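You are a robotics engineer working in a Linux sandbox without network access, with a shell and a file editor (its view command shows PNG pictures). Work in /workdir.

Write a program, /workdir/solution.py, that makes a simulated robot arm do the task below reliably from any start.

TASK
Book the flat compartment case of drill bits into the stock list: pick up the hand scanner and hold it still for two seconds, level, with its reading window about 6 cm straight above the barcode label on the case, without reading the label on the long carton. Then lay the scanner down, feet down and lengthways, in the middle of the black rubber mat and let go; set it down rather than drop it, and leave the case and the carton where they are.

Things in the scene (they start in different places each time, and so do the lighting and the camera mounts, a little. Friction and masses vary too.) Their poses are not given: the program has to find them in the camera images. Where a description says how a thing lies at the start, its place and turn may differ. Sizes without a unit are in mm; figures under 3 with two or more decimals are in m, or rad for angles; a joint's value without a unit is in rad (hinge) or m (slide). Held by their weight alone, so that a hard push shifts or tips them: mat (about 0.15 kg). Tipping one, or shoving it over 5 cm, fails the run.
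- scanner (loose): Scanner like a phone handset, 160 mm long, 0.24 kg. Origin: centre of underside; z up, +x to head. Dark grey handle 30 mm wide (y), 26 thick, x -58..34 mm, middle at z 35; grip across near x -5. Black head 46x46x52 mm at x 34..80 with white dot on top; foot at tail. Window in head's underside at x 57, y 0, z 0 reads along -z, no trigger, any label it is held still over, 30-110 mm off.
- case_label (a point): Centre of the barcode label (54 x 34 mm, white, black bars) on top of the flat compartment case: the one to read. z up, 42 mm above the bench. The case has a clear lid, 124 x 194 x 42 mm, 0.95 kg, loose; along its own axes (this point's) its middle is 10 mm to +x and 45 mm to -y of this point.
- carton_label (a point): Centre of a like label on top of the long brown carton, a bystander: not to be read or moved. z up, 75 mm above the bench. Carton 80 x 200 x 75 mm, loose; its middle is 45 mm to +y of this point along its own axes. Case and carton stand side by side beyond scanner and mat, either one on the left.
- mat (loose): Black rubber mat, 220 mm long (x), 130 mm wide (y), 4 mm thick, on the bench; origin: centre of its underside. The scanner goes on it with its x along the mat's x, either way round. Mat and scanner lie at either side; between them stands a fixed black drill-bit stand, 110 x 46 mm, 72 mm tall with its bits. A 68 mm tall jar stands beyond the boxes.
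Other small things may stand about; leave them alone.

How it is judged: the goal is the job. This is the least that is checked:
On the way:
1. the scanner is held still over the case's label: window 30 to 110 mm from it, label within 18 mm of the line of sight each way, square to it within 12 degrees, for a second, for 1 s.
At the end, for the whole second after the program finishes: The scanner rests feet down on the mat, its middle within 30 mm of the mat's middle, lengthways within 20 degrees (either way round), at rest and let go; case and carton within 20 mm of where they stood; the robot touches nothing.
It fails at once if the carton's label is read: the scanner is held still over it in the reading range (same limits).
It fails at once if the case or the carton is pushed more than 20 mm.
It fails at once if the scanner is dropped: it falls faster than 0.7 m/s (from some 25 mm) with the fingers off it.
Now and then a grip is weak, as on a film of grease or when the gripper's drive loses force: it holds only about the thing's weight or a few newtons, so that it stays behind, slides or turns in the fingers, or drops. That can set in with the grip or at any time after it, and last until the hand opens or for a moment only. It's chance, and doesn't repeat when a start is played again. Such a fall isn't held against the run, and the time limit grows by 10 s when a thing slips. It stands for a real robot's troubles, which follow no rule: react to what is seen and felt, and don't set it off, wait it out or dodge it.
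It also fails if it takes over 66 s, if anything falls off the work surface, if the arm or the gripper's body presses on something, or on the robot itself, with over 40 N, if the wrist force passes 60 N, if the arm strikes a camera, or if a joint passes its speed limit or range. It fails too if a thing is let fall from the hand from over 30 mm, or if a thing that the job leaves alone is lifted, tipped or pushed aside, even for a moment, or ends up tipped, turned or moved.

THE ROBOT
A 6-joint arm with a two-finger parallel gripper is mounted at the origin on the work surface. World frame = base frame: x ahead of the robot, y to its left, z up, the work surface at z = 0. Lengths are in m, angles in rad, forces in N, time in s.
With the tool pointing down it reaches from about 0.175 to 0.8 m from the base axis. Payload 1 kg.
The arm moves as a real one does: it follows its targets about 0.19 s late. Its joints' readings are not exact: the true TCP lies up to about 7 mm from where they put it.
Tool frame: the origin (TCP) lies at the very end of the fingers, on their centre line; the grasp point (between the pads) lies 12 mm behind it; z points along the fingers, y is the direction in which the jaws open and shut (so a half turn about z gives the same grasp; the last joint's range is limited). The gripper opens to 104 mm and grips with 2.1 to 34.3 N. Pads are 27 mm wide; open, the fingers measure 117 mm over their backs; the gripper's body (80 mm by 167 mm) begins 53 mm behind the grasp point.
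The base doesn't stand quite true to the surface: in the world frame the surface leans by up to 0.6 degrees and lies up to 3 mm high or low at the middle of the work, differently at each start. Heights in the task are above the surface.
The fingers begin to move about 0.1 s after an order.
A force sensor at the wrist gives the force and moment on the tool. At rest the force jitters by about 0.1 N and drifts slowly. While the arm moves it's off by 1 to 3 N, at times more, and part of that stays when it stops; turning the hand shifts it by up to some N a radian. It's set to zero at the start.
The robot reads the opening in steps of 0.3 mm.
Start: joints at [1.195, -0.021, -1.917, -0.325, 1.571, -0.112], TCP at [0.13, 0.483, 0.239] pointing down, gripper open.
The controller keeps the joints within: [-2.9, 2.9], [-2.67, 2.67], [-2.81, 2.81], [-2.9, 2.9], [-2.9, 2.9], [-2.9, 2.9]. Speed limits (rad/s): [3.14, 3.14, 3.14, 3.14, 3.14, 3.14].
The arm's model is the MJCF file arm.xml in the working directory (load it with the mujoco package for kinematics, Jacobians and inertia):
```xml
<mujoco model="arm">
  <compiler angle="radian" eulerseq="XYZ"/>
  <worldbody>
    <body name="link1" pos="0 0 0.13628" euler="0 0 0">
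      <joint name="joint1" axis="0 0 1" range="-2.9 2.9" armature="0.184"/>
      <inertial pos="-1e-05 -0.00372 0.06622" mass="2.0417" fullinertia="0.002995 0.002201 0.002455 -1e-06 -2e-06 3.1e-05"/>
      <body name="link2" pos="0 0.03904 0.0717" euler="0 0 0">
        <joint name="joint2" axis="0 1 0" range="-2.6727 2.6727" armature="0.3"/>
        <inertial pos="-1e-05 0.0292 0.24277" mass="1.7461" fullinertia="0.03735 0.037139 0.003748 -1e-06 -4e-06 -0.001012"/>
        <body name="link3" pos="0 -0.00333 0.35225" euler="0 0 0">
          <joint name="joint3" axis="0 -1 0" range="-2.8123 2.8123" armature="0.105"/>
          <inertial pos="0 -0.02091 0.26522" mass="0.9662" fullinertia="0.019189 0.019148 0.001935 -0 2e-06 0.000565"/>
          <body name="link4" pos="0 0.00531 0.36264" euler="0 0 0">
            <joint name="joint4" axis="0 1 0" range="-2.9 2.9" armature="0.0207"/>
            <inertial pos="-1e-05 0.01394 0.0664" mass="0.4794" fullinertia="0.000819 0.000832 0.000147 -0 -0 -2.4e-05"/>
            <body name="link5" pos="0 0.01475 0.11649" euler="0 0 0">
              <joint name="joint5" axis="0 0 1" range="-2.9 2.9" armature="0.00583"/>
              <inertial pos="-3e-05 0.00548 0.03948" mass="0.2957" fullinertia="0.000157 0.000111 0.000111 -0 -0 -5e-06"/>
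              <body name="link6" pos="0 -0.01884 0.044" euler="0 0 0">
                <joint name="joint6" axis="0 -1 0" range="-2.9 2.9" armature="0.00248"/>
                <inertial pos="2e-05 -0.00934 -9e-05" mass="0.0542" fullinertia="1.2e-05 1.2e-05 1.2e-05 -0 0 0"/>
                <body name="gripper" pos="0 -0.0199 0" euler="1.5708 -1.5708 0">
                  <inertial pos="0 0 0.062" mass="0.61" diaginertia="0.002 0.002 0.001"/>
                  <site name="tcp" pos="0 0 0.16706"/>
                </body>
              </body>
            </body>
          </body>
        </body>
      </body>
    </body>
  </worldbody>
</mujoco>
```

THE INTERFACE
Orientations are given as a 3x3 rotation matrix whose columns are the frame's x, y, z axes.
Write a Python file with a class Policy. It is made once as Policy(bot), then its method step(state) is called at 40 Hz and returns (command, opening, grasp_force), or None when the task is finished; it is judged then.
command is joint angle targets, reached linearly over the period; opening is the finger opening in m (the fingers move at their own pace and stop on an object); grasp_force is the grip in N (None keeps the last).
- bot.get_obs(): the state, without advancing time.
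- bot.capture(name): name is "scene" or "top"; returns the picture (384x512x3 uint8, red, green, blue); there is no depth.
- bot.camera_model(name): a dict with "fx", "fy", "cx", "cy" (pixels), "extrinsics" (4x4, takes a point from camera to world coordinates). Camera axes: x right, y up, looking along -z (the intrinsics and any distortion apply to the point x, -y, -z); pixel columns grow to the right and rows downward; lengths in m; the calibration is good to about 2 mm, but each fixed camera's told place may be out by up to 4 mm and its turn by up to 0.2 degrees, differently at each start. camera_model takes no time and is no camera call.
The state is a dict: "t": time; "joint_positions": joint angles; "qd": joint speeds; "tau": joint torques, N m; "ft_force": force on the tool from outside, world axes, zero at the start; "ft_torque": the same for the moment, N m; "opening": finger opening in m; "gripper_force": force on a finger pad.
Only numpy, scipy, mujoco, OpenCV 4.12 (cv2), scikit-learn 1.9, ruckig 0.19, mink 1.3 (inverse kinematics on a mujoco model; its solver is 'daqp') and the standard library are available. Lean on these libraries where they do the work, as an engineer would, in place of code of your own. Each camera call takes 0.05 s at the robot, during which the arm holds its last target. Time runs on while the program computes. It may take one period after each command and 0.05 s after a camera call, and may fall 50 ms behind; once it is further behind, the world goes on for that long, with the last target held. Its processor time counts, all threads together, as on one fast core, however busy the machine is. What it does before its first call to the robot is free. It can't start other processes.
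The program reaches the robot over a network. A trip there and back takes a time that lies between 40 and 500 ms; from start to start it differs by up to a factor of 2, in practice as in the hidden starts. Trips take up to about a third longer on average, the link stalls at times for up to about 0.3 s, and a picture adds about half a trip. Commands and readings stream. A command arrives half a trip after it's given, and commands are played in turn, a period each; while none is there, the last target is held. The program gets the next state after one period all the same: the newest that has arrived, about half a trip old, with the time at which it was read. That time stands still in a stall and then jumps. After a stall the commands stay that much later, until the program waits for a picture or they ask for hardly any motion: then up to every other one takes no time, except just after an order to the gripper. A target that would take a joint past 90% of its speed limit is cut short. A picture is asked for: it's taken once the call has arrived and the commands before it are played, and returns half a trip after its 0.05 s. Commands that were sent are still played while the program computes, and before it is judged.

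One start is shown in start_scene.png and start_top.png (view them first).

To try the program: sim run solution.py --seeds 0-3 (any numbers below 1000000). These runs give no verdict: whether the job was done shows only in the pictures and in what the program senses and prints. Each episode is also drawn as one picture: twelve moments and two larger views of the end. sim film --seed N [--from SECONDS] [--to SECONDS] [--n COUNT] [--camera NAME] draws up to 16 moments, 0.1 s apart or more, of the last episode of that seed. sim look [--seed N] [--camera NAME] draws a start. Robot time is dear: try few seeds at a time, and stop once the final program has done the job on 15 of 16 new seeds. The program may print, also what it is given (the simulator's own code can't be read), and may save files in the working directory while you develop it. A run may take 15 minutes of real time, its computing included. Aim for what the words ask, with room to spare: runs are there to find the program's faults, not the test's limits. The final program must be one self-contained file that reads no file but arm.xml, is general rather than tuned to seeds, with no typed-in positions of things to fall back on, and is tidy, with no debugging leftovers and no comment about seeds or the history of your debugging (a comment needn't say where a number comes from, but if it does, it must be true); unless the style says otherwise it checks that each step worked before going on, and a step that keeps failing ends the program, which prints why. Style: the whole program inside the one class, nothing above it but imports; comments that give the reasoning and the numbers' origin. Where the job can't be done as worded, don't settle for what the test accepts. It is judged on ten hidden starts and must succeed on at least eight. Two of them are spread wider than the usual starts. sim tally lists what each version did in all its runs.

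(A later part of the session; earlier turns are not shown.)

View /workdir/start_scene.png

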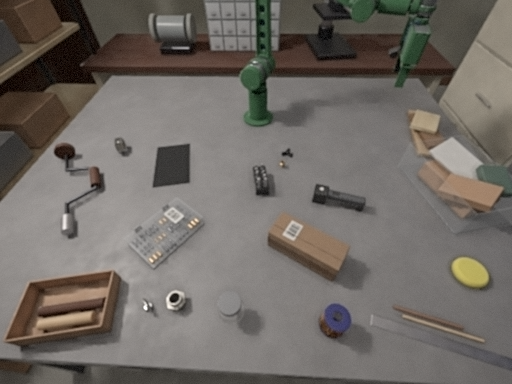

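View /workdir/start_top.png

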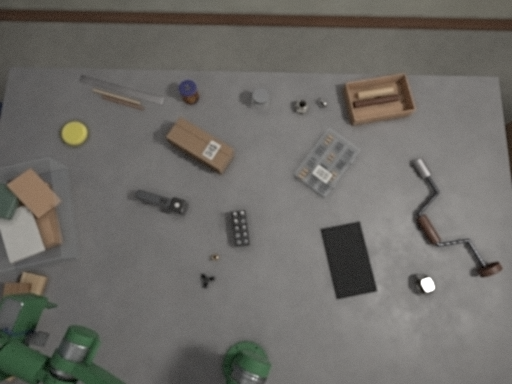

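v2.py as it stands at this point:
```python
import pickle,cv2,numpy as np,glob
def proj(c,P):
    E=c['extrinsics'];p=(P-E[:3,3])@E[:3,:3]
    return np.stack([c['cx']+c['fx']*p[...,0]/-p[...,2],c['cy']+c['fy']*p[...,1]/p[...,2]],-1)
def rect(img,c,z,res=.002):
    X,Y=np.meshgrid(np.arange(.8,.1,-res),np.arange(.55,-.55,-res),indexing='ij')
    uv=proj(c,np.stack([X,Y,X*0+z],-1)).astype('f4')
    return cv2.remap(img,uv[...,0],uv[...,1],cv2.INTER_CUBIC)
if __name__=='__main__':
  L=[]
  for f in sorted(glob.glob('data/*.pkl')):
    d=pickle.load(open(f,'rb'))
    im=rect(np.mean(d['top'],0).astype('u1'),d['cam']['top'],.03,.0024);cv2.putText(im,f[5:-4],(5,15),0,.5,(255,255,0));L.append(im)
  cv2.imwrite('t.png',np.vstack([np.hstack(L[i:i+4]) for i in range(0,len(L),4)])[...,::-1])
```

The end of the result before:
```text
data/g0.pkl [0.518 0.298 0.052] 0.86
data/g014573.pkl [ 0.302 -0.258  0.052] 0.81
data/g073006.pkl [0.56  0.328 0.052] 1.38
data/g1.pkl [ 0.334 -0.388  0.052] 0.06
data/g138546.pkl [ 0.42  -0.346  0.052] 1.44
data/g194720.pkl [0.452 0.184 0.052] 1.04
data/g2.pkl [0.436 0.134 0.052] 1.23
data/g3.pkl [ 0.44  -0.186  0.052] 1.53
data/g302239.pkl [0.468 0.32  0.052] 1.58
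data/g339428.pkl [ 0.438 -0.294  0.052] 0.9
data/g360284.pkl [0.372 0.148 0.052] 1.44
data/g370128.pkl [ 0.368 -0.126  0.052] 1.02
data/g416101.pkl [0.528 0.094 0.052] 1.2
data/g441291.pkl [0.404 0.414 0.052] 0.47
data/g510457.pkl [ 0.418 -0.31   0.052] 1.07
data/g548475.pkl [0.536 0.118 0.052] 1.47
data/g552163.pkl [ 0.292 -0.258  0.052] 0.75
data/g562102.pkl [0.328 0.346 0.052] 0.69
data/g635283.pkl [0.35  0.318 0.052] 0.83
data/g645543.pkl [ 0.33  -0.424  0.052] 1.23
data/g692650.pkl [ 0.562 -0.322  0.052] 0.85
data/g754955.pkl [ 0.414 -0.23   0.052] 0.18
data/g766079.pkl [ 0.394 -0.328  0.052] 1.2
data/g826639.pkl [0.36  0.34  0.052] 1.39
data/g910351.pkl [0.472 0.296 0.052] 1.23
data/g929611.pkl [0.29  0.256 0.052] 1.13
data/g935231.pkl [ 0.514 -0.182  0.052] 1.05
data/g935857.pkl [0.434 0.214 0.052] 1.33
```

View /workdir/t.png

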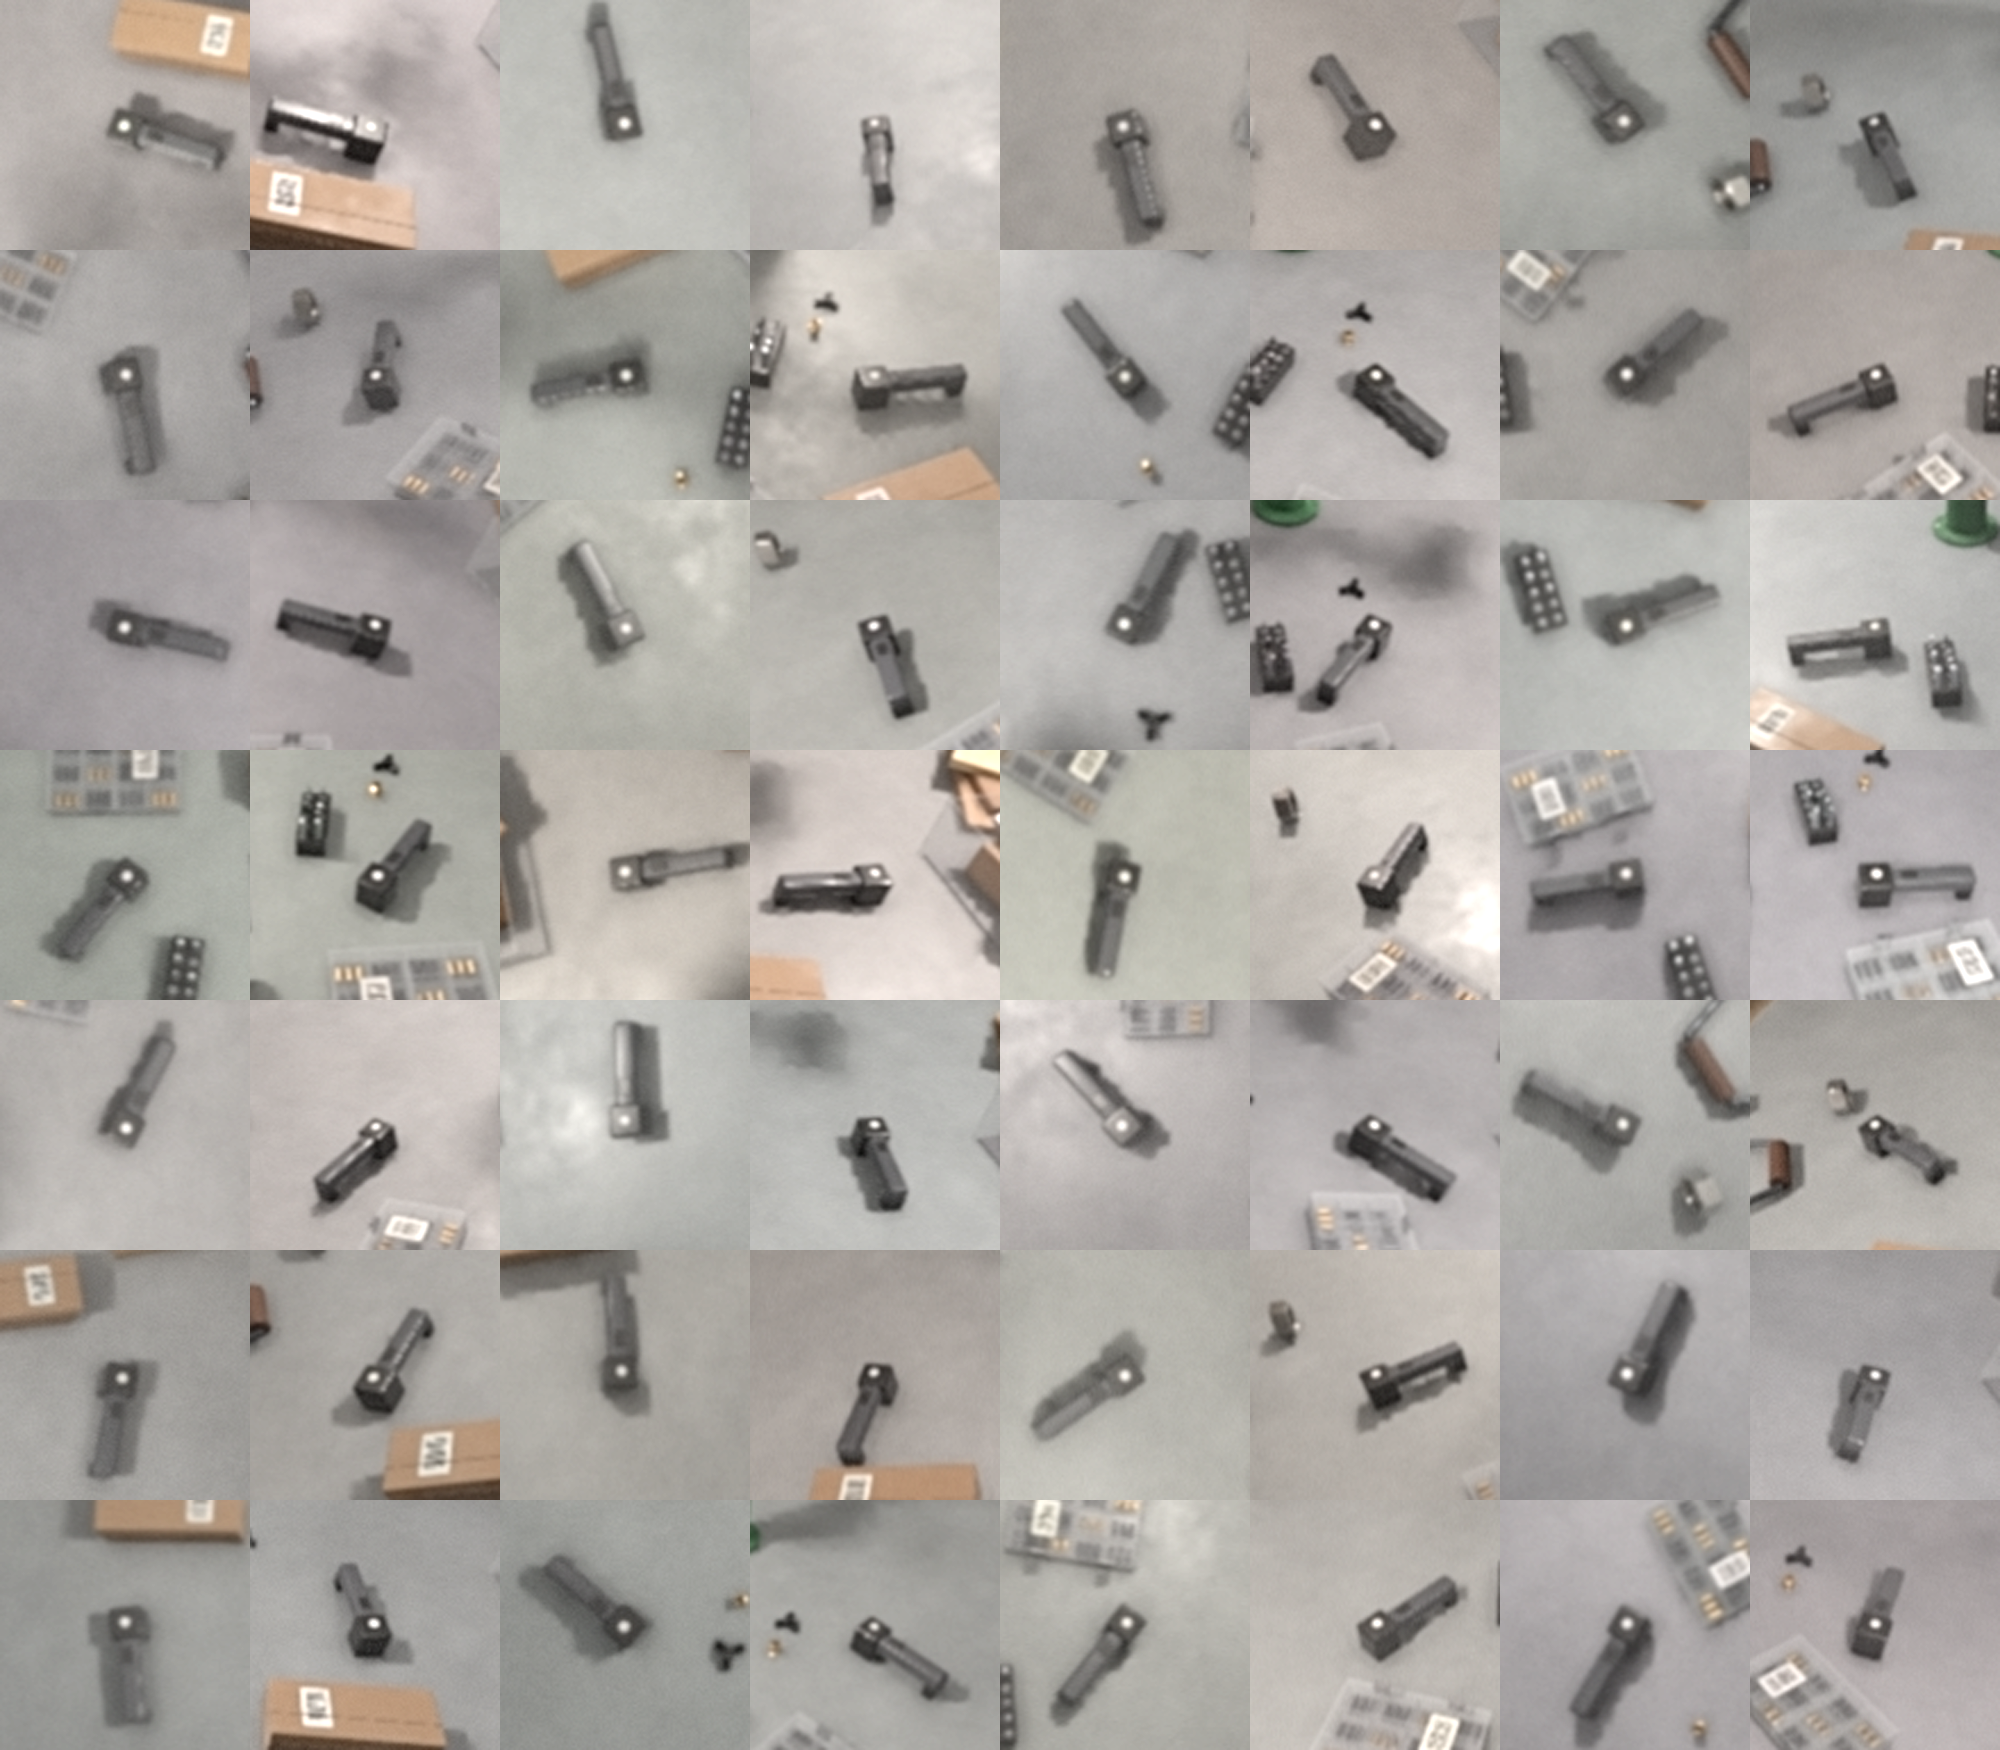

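```bash
cd /workdir; cat > v4.py <<'E'
import pickle,cv2,numpy as np,glob
from v2 import *
L=[]
for f in sorted(glob.glob('data/*.pkl')):
    d=pickle.load(open(f,'rb'))
    R=[rect(np.mean(d[n],0).astype('f4'),d['cam'][n],.042) for n in('top','scene')]
    s=np.minimum(*[cv2.GaussianBlur(r.min(2),(0,0),4)/cv2.GaussianBlur(r.min(2),(0,0),25) for r in R]); s[:,:60]=0;s[:,-60:]=0;s[200:]=0
    i=np.unravel_index(s.argmax(),s.shape)
    L.append(np.hstack([cv2.resize(cv2.getRectSubPix(r,(80,80),(float(i[1]),float(i[0]))) if 0 else cv2.getRectSubPix(r.clip(0,255).astype('u1'),(80,80),(float(i[1]),float(i[0]))),(240,240),interpolation=cv2.INTER_CUBIC) for r in R]))
cv2.imwrite('t.png',np.vstack([np.hstack(L[i:i+4]) for i in range(0,len(L),4)])[...,::-1])
import mujoco
m=mujoco.MjModel.from_xml_path('arm.xml');D=mujoco.MjData(m)
D.qpos[:]=[1.195, -0.021, -1.917, -0.325, 1.571, -0.112];mujoco.mj_forward(m,D);print(D.site_xpos,D.site_xmat.reshape(3,3).round(3),D.xpos.round(3))
E
python v4.py; ls pics | head -50
```

View /workdir/t.png

```text
[[0.13037192 0.48250697 0.23845552]] [[ 0.261  0.965 -0.   ]
 [ 0.965 -0.261 -0.   ]
 [-0.    -0.    -1.   ]] [[ 0.     0.     0.   ]
 [ 0.     0.     0.136]
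 [-0.036  0.014  0.208]
 [-0.036  0.006  0.56 ]
 [ 0.085  0.328  0.444]
 [ 0.114  0.442  0.444]
 [ 0.13   0.483  0.425]
 [ 0.13   0.483  0.406]]
look_1.png
look_2.png
```

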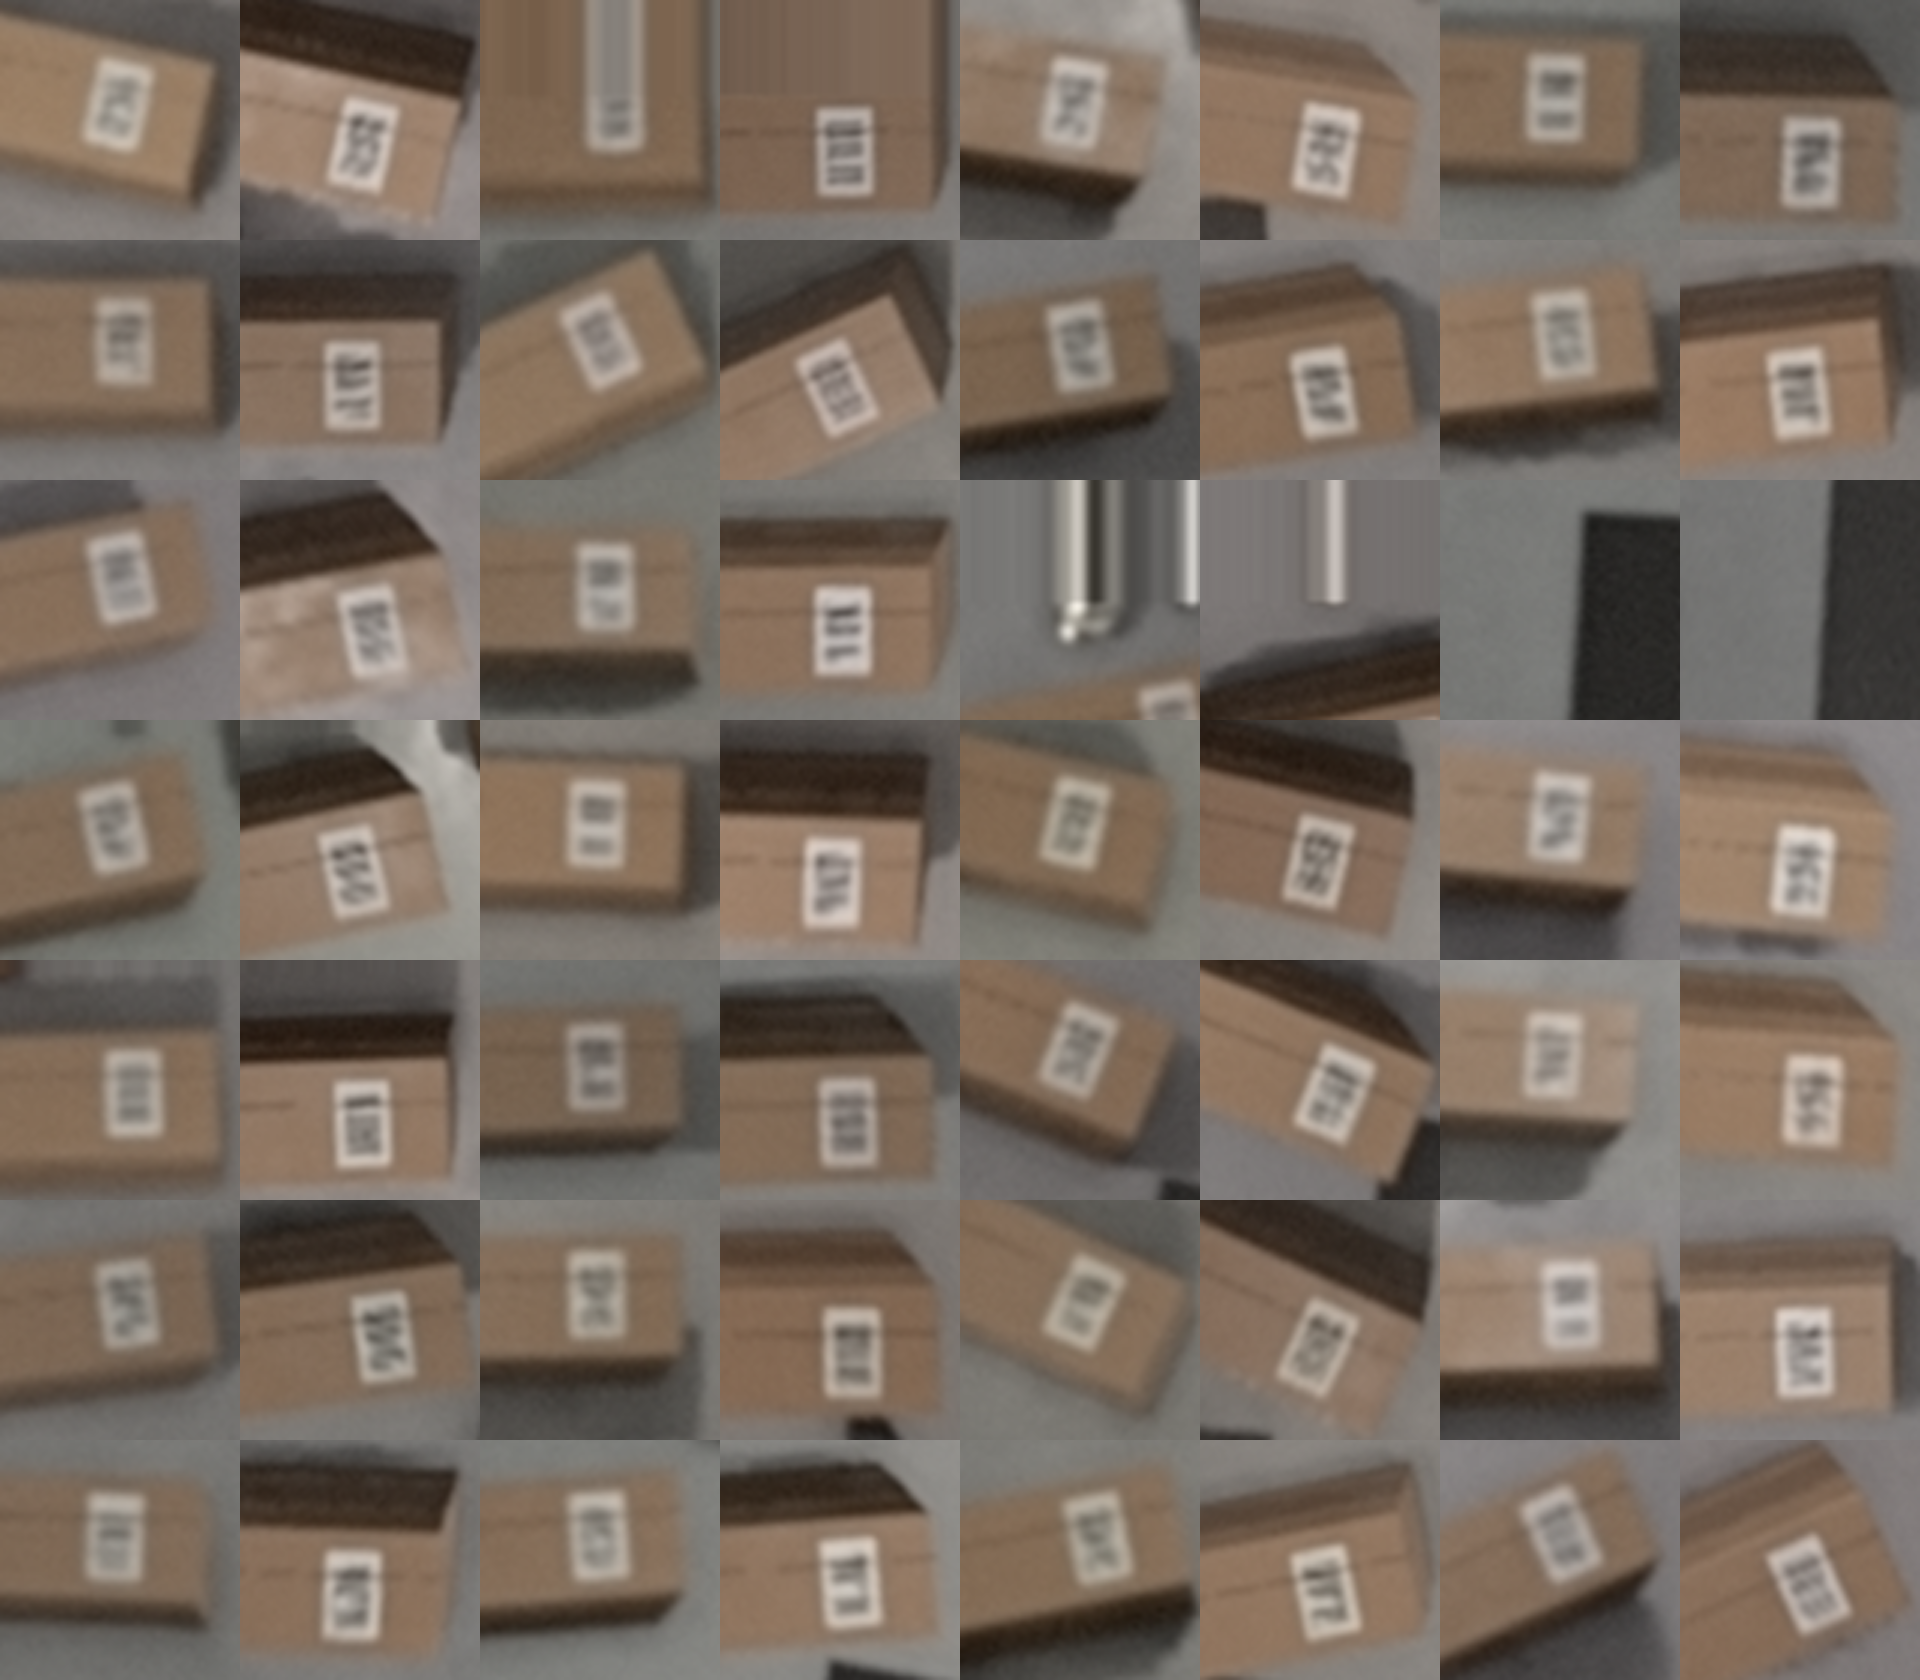

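```bash
cd /workdir; cat > per.py <<'E'
import cv2, numpy as np
from scipy.spatial.transform import Rotation
from scipy.optimize import minimize
class Per:
    CAMERAS=("top","scene")
    PARTS=np.array([[[.034,-.023,0],[.080,.023,.052]],[[-.080,-.015,.022],[.034,.015,.048]],[[-.080,-.015,0],[-.058,.015,.022]]])
    DOT=np.array([.057,0,.052])
    def project(self,name,points):
        cam=self.cams[name];E=cam["extrinsics"]
        p=(points-E[:3,3])@E[:3,:3]
        return np.stack([cam["cx"]-cam["fx"]*p[...,0]/p[...,2],cam["cy"]+cam["fy"]*p[...,1]/p[...,2]],-1)
    def eye(self,name): return self.cams[name]["extrinsics"][:3,3]
    def at_height(self,name,point,z):
        e=self.eye(name); return e+(point-e)*(z-e[2])/(point[2]-e[2])
    def sample(self,image,uv):
        flat=uv.reshape(-1,uv.shape[-2],2).astype(np.float32)
        return cv2.remap(image,flat,None,cv2.INTER_LINEAR,borderMode=cv2.BORDER_REPLICATE).reshape(uv.shape[:-1]+image.shape[2:])
    def plan_grid(self,centre,half,step,z):
        nx,ny=(round(h/step) for h in half)
        g=np.mgrid[-nx:nx+1,-ny:ny+1].transpose(1,2,0)*step+centre[:2]
        return np.dstack([g,np.full(g.shape[:2],z)])
    def template(self,rects,half,step,yaw):
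        g=self.plan_grid(np.zeros(2),(half,half),step,0)
        u=abs(g[...,0]*np.cos(yaw)+g[...,1]*np.sin(yaw));v=abs(g[...,1]*np.cos(yaw)-g[...,0]*np.sin(yaw))
        soft=max(step,.004)
        return sum(w*np.clip(.5+(l/2-u)/soft,0,1)*np.clip(.5+(b/2-v)/soft,0,1) for l,b,w in rects).astype(np.float32)
    def match(self,name,image,grid,templates):
        plan=self.sample(image,self.project(name,grid))
        h=len(templates[0])//2
        plan=cv2.copyMakeBorder(plan,h,h,h,h,cv2.BORDER_REPLICATE)
        return np.array([cv2.matchTemplate(plan,t,cv2.TM_CCOEFF_NORMED) for t in templates])
    def find_flat(self,views,rects,half,z,step,nyaw):
        grid=self.plan_grid(np.array([.52,0]),(.38,.62),step,z)
        yaws=np.arange(nyaw)*np.pi/nyaw
        T=[self.template(rects,half,step,a) for a in yaws]
        k=np.ones((3,3),np.uint8)
        score=np.mean([[cv2.dilate(s,k) for s in self.match(n,views[n],grid,T)] for n in self.CAMERAS],0)
        a,i,j=np.unravel_index(score.argmax(),score.shape)
        m=score.max(0);cv2.circle(m,(j,i),int(half/step),-1,-1)
        fine=self.plan_grid(grid[i,j],(half+.016,)*2,.0015,z)
        fy=yaws[a]+np.linspace(-.6,.6,7)*np.pi/nyaw
        T=[self.template(rects,half,.0015,a) for a in fy]
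        h=len(T[0])//2;out={}
        for n in self.CAMERAS:
            plan=self.sample(views[n],self.project(n,fine))
            s=np.array([cv2.matchTemplate(plan,t,cv2.TM_CCOEFF_NORMED) for t in T])
            a,i,j=np.unravel_index(s.argmax(),s.shape)
            out[n]=(fine[i+h,j+h],fy[a],s.max())
        return out,score.max(),m.max()
    def edge_model(self):
        pts=[];dirs=[];
        for lo,hi in self.PARTS:
            for ax in range(3):
                b,c=(ax+1)%3,(ax+2)%3
                n=max(1,round((hi[ax]-lo[ax])/.024))
                for vb in(lo[b],hi[b]):
                    for vc in (lo[c],hi[c]):
                        p=np.zeros((n*4,3));p[:,b]=vb;p[:,c]=vc;p[:,ax]=lo[ax]+(np.arange(n*4)+.5)/(n*4)*(hi[ax]-lo[ax])
                        pts+=list(p.reshape(n,4,3))
        pts=np.array(pts)
        keep=~((abs(pts[:,:,2]-.022)<1e-6)&(pts[:,:,0]<-.0579)).all(1)
        self.edges=pts[keep]
    def edge_score(self,logs,R,t):
        # R (n,3,3), t (n,3)
        total=[]
        mid=self.edges.mean(1)
        for n in self.CAMERAS:
            eye=np.einsum("nji,nj->ni",R,self.eye(n)-t)
            ray=eye[:,None]-mid
            seen=np.ones(ray.shape[:2],bool)
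            for lo,hi in self.PARTS:
                a,b=(lo+2e-4-mid)/ray,(hi-2e-4-mid)/ray
                near,far=np.minimum(a,b).max(-1),np.maximum(a,b).min(-1)
                seen&=(near>far)|(far<0)
            uv=self.project(n,self.edges.reshape(-1,3)@R.transpose(0,2,1)+t[:,None])
            g=self.sample(logs[n],uv).reshape(len(R),-1,4,2).mean(2)
            uv=uv.reshape(len(R),-1,4,2)
            d=uv[:,:,-1]-uv[:,:,0];L=np.linalg.norm(d,axis=-1)+1e-6
            across=abs(g[...,0]*d[...,1]-g[...,1]*d[...,0])/L
            along=abs((g*d).sum(-1))/L
            w=seen*L
            total.append((w*(np.tanh(across/.1)-np.tanh(along/.1))).sum(1)/w.sum(1))
        return np.array(total)
    def grads(self,view):
        l=np.log(view+10)
        return np.dstack([cv2.Sobel(l,-1,1,0),cv2.Sobel(l,-1,0,1)])/8
    def dots(self,views,z,centre,half):
        step=.002
        grid=self.plan_grid(centre,half,step,z)
        r=np.linalg.norm(self.plan_grid(np.zeros(2),(.018,.018),step,0),axis=-1)
        T=[np.clip(.5+(.0075-r)/.005,0,1).astype(np.float32)]
        S=[self.match(n,views[n],grid,T)[0] for n in self.CAMERAS]
        C=[]
        for n in self.CAMERAS:
            plan=self.sample(views[n],self.project(n,grid))
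            ring=(abs(r-.015)<.0015).astype(np.uint8)
            C.append(np.log((cv2.GaussianBlur(plan,(0,0),1.2)+10)/(cv2.dilate(plan,ring)+10)))
        S=[s*np.clip(c/.2,0,1) for s,c in zip(S,C)]
        k=cv2.getStructuringElement(cv2.MORPH_ELLIPSE,(11,11))
        both=sum(cv2.dilate(s,k) for s in S)/2+.01*cv2.GaussianBlur(S[0]+S[1],(0,0),3)
        out=[]
        for _ in range(6):
            i,j=np.unravel_index(both.argmax(),both.shape);sc=both[i,j]
            cv2.circle(both,(j,i),12,-1,-1)
            P={}
            for n,s in zip(self.CAMERAS,S):
                w=np.s_[max(i-5,0):i+6,max(j-5,0):j+6]
                wt=np.clip(s[w]-.75*s[w].max(),0,None)+1e-9
                P[n]=(grid[w]*wt[...,None]).sum((0,1))/wt.sum()
            out.append((sc,P))
        return out
E
cat > tp.py <<'E'
from per import *
import pickle,glob,time
from v2 import rect
cv2.setNumThreads(1)
p=Per();p.edge_model();L=[]
for f in sorted(glob.glob('data/*.pkl')):
    d=pickle.load(open(f,'rb'));p.cams=d['cam'];t0=time.time()
    col={n:np.mean(d[n],0).astype('f4') for n in p.CAMERAS}
    V={n:col[n].mean(2) for n in col};W={n:col[n].min(2) for n in col}
    lab=[(.054,.034,1),(.042,.02,-.8)]
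    s=f[5:-4].ljust(8)
    for nm,args in(('case',(W,lab,.033,.042,.003,12)),('cart',(W,lab,.033,.075,.003,12)),('mat',(V,[(.22,.13,-1)],.135,.004,.006,18))):
        o,a,b=p.find_flat(*args)
        s+=f" {nm} {a:.2f}/{b:.2f} {o['top'][0][:2].round(3)} {((o['top'][0]-o['scene'][0])[:2]*1000).round()}"
    t1=time.time()
    G={n:p.grads(V[n]) for n in V}
    c=[]
    yaws=np.radians(np.arange(0,360,2.));R=Rotation.from_euler('z',yaws[:,None]).as_matrix()
    for sc,P in p.dots(W,.052,np.array([.45,0]),(.35,.6)):
        e=np.array([p.edge_score(G,R,P[n]-R@p.DOT)[k] for k,n in enumerate(p.CAMERAS)])
        c.append((e.mean(0).max(),sc,P,e))
    c.sort(key=lambda x:-x[0]-x[1]*.5);e=c[0][3];m=e.mean(0);k=m.argmax();P=c[0][2]
    s+=f"\n      scan {[(round(float(x[0]),2),round(float(x[1]),2)) for x in c[:3]]} yaw {k*2} {e.argmax(1)*2} 2nd {np.roll(m,-k)[8:-8].max():.2f} {((P['top']-P['scene'])[:2]*1000).round()} t {t1-t0:.2f} {time.time()-t1:.2f}"
    print(s);row=[]
    for n in p.CAMERAS:
        u,v=p.project(n,P[n]);im=cv2.resize(cv2.getRectSubPix((col[n]*1.4).clip(0,255).astype('u1'),(100,100),(u,v)),(250,250),interpolation=cv2.INTER_CUBIC)
        for q in p.project(n,(p.edges.reshape(-1,3)-p.DOT)@R[k].T+P[n]): cv2.circle(im,tuple(((q-[u,v])*2.5+124.5).round().astype(int)),0,(255,0,0))
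        row.append(im)
    L.append(np.hstack(row))
cv2.imwrite('t.png',np.vstack([np.hstack(L[i:i+4]) for i in range(0,len(L),4)])[...,::-1])
E
OMP_NUM_THREADS=1 python tp.py
```

View /workdir/t.png

```text
g0       case 0.83/0.62 [ 0.648 -0.098] [-7.  6.] cart 0.84/0.50 [0.636 0.166] [-6.  8.] mat 0.98/0.63 [ 0.498 -0.308] [-9.  5.]
      scan [(0.43, 0.85), (0.2, 0.71), (0.21, 0.37)] yaw 68 [68 70] 2nd 0.25 [-3.  6.] t 2.13 0.52
g014573  case 0.82/0.63 [ 0.605 -0.207] [1. 2.] cart 0.85/0.47 [0.775 0.192] [ 0. -5.] mat 0.98/0.68 [0.509 0.255] [ 1. -5.]
      scan [(0.54, 0.87), (0.17, 0.58), (0.16, 0.35)] yaw 196 [196 196] 2nd 0.27 [7. 3.] t 0.97 0.36
g073006  case 0.83/0.53 [0.676 0.098] [-1.  2.] cart 0.81/0.55 [ 0.672 -0.225] [0. 2.] mat 0.94/0.59 [ 0.48  -0.159] [-5.  0.]
      scan [(0.34, 0.94), (0.2, 0.25), (0.17, 0.22)] yaw 20 [18 20] 2nd 0.20 [-2.  2.] t 0.65 0.44
g1       case 0.75/0.47 [0.666 0.207] [12.  0.] cart 0.81/0.65 [ 0.602 -0.204] [10.  3.] mat 0.96/0.66 [0.518 0.398] [13. -2.]
      scan [(0.43, 0.86), (0.15, 0.61), (0.28, 0.27)] yaw 214 [214 214] 2nd 0.20 [11.  4.] t 0.82 0.56
g138546  case 0.77/0.60 [ 0.582 -0.128] [ 0. -3.] cart 0.82/0.47 [0.709 0.186] [ 2. -5.] mat 0.97/0.59 [0.483 0.279] [ 0. -3.]
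      scan [(0.36, 0.95), (0.15, 0.39), (0.16, 0.25)] yaw 12 [12 10] 2nd 0.24 [-0. -3.] t 0.69 0.52
g194720  case 0.82/0.51 [ 0.661 -0.022] [ 0. -1.] cart 0.84/0.49 [0.68  0.168] [0. 0.] mat 0.97/0.75 [ 0.33  -0.333] [-6. -3.]
      scan [(0.4, 0.81), (0.14, 0.64), (0.19, 0.24)] yaw 284 [282 284] 2nd 0.25 [-1. -1.] t 0.77 0.47
g2       case 0.83/0.58 [0.703 0.051] [ 2. -3.] cart 0.83/0.56 [ 0.667 -0.206] [ 0. -3.] mat 0.97/0.63 [ 0.42  -0.202] [-6. -5.]
      scan [(0.48, 0.85), (0.2, 0.33), (0.13, 0.33)] yaw 220 [220 220] 2nd 0.18 [-3. -2.] t 0.70 0.47
g3       case 0.83/0.52 [ 0.604 -0.072] [ 4. -2.] cart 0.82/0.56 [0.65  0.147] [ 4. -2.] mat 0.97/0.63 [0.415 0.296] [ 3. -2.]
      scan [(0.4, 0.9), (0.13, 0.47), (0.16, 0.33)] yaw 126 [128 126] 2nd 0.23 [ 1. -4.] t 0.72 0.50
g302239  case 0.84/0.53 [0.691 0.176] [ 0. -2.] cart 0.81/0.65 [ 0.613 -0.279] [4. 0.] mat 0.96/0.63 [ 0.372 -0.225] [ 0. -2.]
      scan [(0.49, 0.92), (0.19, 0.43), (0.23, 0.3)] yaw 70 [70 70] 2nd 0.26 [-3.  1.] t 0.69 0.47
g339428  case 0.82/0.59 [ 0.682 -0.148] [-4.  2.] cart 0.81/0.50 [0.69 0.19] [-2.  3.] mat 0.92/0.55 [0.433 0.182] [-5.  3.]
      scan [(0.42, 0.88), (0.16, 0.35), (0.15, 0.34)] yaw 206 [204 208] 2nd 0.20 [-6. -1.] t 0.75 0.51
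g360284  case 0.82/0.63 [0.692 0.148] [-2.  0.] cart 0.84/0.50 [ 0.702 -0.212] [-6.  0.] mat 0.97/0.60 [ 0.49  -0.262] [-6.  0.]
      scan [(0.42, 0.89), (0.13, 0.45), (0.13, 0.29)] yaw 148 [150 148] 2nd 0.23 [1. 1.] t 0.92 0.64
g370128  case 0.81/0.51 [0.613 0.209] [-4.  0.] cart 0.67/0.49 [ 0.582 -0.225] [-3. -2.] mat 0.96/0.64 [0.391 0.228] [-9.  0.]
      scan [(0.46, 0.89), (0.17, 0.67), (0.17, 0.41)] yaw 102 [102 102] 2nd 0.31 [-5. -2.] t 0.88 0.59
g416101  case 0.82/0.58 [0.703 0.084] [-3. -6.] cart 0.85/0.58 [ 0.722 -0.22 ] [-2. -8.] mat 0.99/0.56 [ 0.49  -0.164] [-6. -8.]
      scan [(0.39, 0.92), (0.21, 0.67), (0.13, 0.7)] yaw 328 [326 328] 2nd 0.21 [-3. -7.] t 0.91 0.56
g441291  case 0.81/0.53 [ 0.617 -0.19 ] [ 6. -2.] cart 0.83/0.49 [0.62  0.148] [6. 0.] mat 0.98/0.61 [ 0.322 -0.36 ] [ 5. -2.]
      scan [(0.41, 0.85), (0.15, 0.33), (0.11, 0.3)] yaw 100 [ 96 100] 2nd 0.26 [ 8. -1.] t 0.72 0.48
g510457  case 0.79/0.65 [ 0.579 -0.262] [-4.  0.] cart 0.87/0.49 [0.651 0.096] [-4.  2.] mat 0.96/0.64 [0.468 0.274] [-9.  2.]
      scan [(0.36, 0.87), (0.22, 0.52), (0.22, 0.39)] yaw 350 [350 350] 2nd 0.20 [-2.  1.] t 0.81 0.56
g548475  case 0.81/0.58 [0.652 0.231] [ 4. -5.] cart 0.83/0.62 [ 0.628 -0.209] [ 3. -5.] mat 0.98/0.52 [ 0.349 -0.37 ] [-5. -9.]
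      scan [(0.48, 0.96), (0.19, 0.51), (0.23, 0.38)] yaw 280 [280 280] 2nd 0.27 [ 4. -4.] t 0.84 0.61
g552163  case 0.75/0.69 [ 0.49  -0.176] [-9. -5.] cart 0.86/0.45 [0.708 0.108] [-9. -5.] mat 0.96/0.70 [0.505 0.304] [-10.  -3.]
      scan [(0.4, 0.86), (0.14, 0.37), (0.15, 0.26)] yaw 154 [156 154] 2nd 0.19 [-8. -4.] t 1.18 0.71
g562102  case 0.80/0.52 [0.64  0.077] [4. 2.] cart 0.86/0.48 [ 0.644 -0.237] [4. 0.] mat 0.96/0.59 [ 0.382 -0.316] [ 3. -2.]
      scan [(0.42, 0.81), (0.15, 0.7), (0.15, 0.32)] yaw 184 [186 184] 2nd 0.20 [7. 3.] t 0.87 0.64
g635283  case 0.84/0.47 [0.617 0.296] [0. 5.] cart 0.80/0.50 [ 0.625 -0.214] [-4.  3.] mat 0.96/0.53 [ 0.439 -0.327] [-9.  3.]
      scan [(0.35, 0.82), (0.17, 0.45), (0.2, 0.38)] yaw 226 [228 224] 2nd 0.22 [-2.  5.] t 0.88 0.65
g645543  case 0.76/0.49 [0.516 0.186] [-4.  3.] cart 0.83/0.56 [ 0.62  -0.261] [-2.  3.] mat 0.97/0.61 [0.265 0.324] [-6.  3.]
      scan [(0.35, 0.87), (0.17, 0.45), (0.18, 0.23)] yaw 242 [238 242] 2nd 0.21 [2. 4.] t 0.99 0.68
g692650  case 0.78/0.63 [0.598 0.14 ] [-4.  5.] cart 0.82/0.55 [ 0.681 -0.202] [-7.  6.] mat 0.97/0.67 [0.417 0.246] [-8.  5.]
      scan [(0.41, 0.93), (0.12, 0.49), (0.15, 0.37)] yaw 348 [348 348] 2nd 0.25 [-8.  4.] t 0.96 0.51
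g754955  case 0.83/0.52 [0.716 0.075] [7. 5.] cart 0.84/0.59 [ 0.643 -0.208] [9. 6.] mat 0.99/0.52 [0.384 0.232] [6. 5.]
      scan [(0.43, 0.94), (0.21, 0.41), (0.2, 0.34)] yaw 172 [172 172] 2nd 0.20 [10.  5.] t 0.90 0.65
g766079  case 0.84/0.59 [ 0.648 -0.036] [-2. -1.] cart 0.83/0.46 [0.63 0.15] [-2. -2.] mat 0.92/0.74 [0.418 0.272] [-2. -3.]
      scan [(0.42, 0.89), (0.16, 0.59), (0.22, 0.19)] yaw 306 [304 306] 2nd 0.22 [ 1. -1.] t 0.75 0.43
g826639  case 0.82/0.56 [ 0.514 -0.194] [ 0. -5.] cart 0.83/0.50 [0.688 0.132] [ 2. -5.] mat 0.98/0.57 [ 0.315 -0.327] [-2. -5.]
      scan [(0.4, 0.92), (0.13, 0.59), (0.18, 0.42)] yaw 160 [160 160] 2nd 0.19 [ 1. -3.] t 0.74 0.42
g910351  case 0.82/0.51 [ 0.554 -0.048] [4. 3.] cart 0.85/0.61 [0.637 0.192] [6. 3.] mat 0.98/0.63 [ 0.4   -0.312] [2. 3.]
      scan [(0.35, 0.96), (0.16, 0.56), (0.24, 0.17)] yaw 6 [0 6] 2nd 0.22 [7. 1.] t 0.92 0.74
g929611  case 0.81/0.54 [0.596 0.216] [-2.  0.] cart 0.82/0.49 [ 0.67  -0.216] [2. 2.] mat 0.97/0.66 [ 0.452 -0.274] [-3.  0.]
      scan [(0.41, 0.87), (0.11, 0.51), (0.12, 0.36)] yaw 226 [228 224] 2nd 0.26 [-6.  3.] t 1.05 0.69
g935231  case 0.81/0.47 [ 0.673 -0.07 ] [ 6. -5.] cart 0.85/0.59 [0.68 0.15] [ 4. -6.] mat 0.96/0.55 [0.469 0.27 ] [ 3. -5.]
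      scan [(0.47, 0.9), (0.23, 0.6), (0.29, 0.2)] yaw 322 [322 320] 2nd 0.26 [ 6. -5.] t 0.99 0.53
g935857  case 0.81/0.55 [0.529 0.08 ] [ 3. -3.] cart 0.82/0.49 [ 0.661 -0.2  ] [ 2. -2.] mat 0.98/0.56 [ 0.374 -0.33 ] [-3. -3.]
      scan [(0.45, 0.93), (0.17, 0.33), (0.15, 0.28)] yaw 338 [338 338] 2nd 0.19 [ 4. -4.] t 0.77 0.54
```

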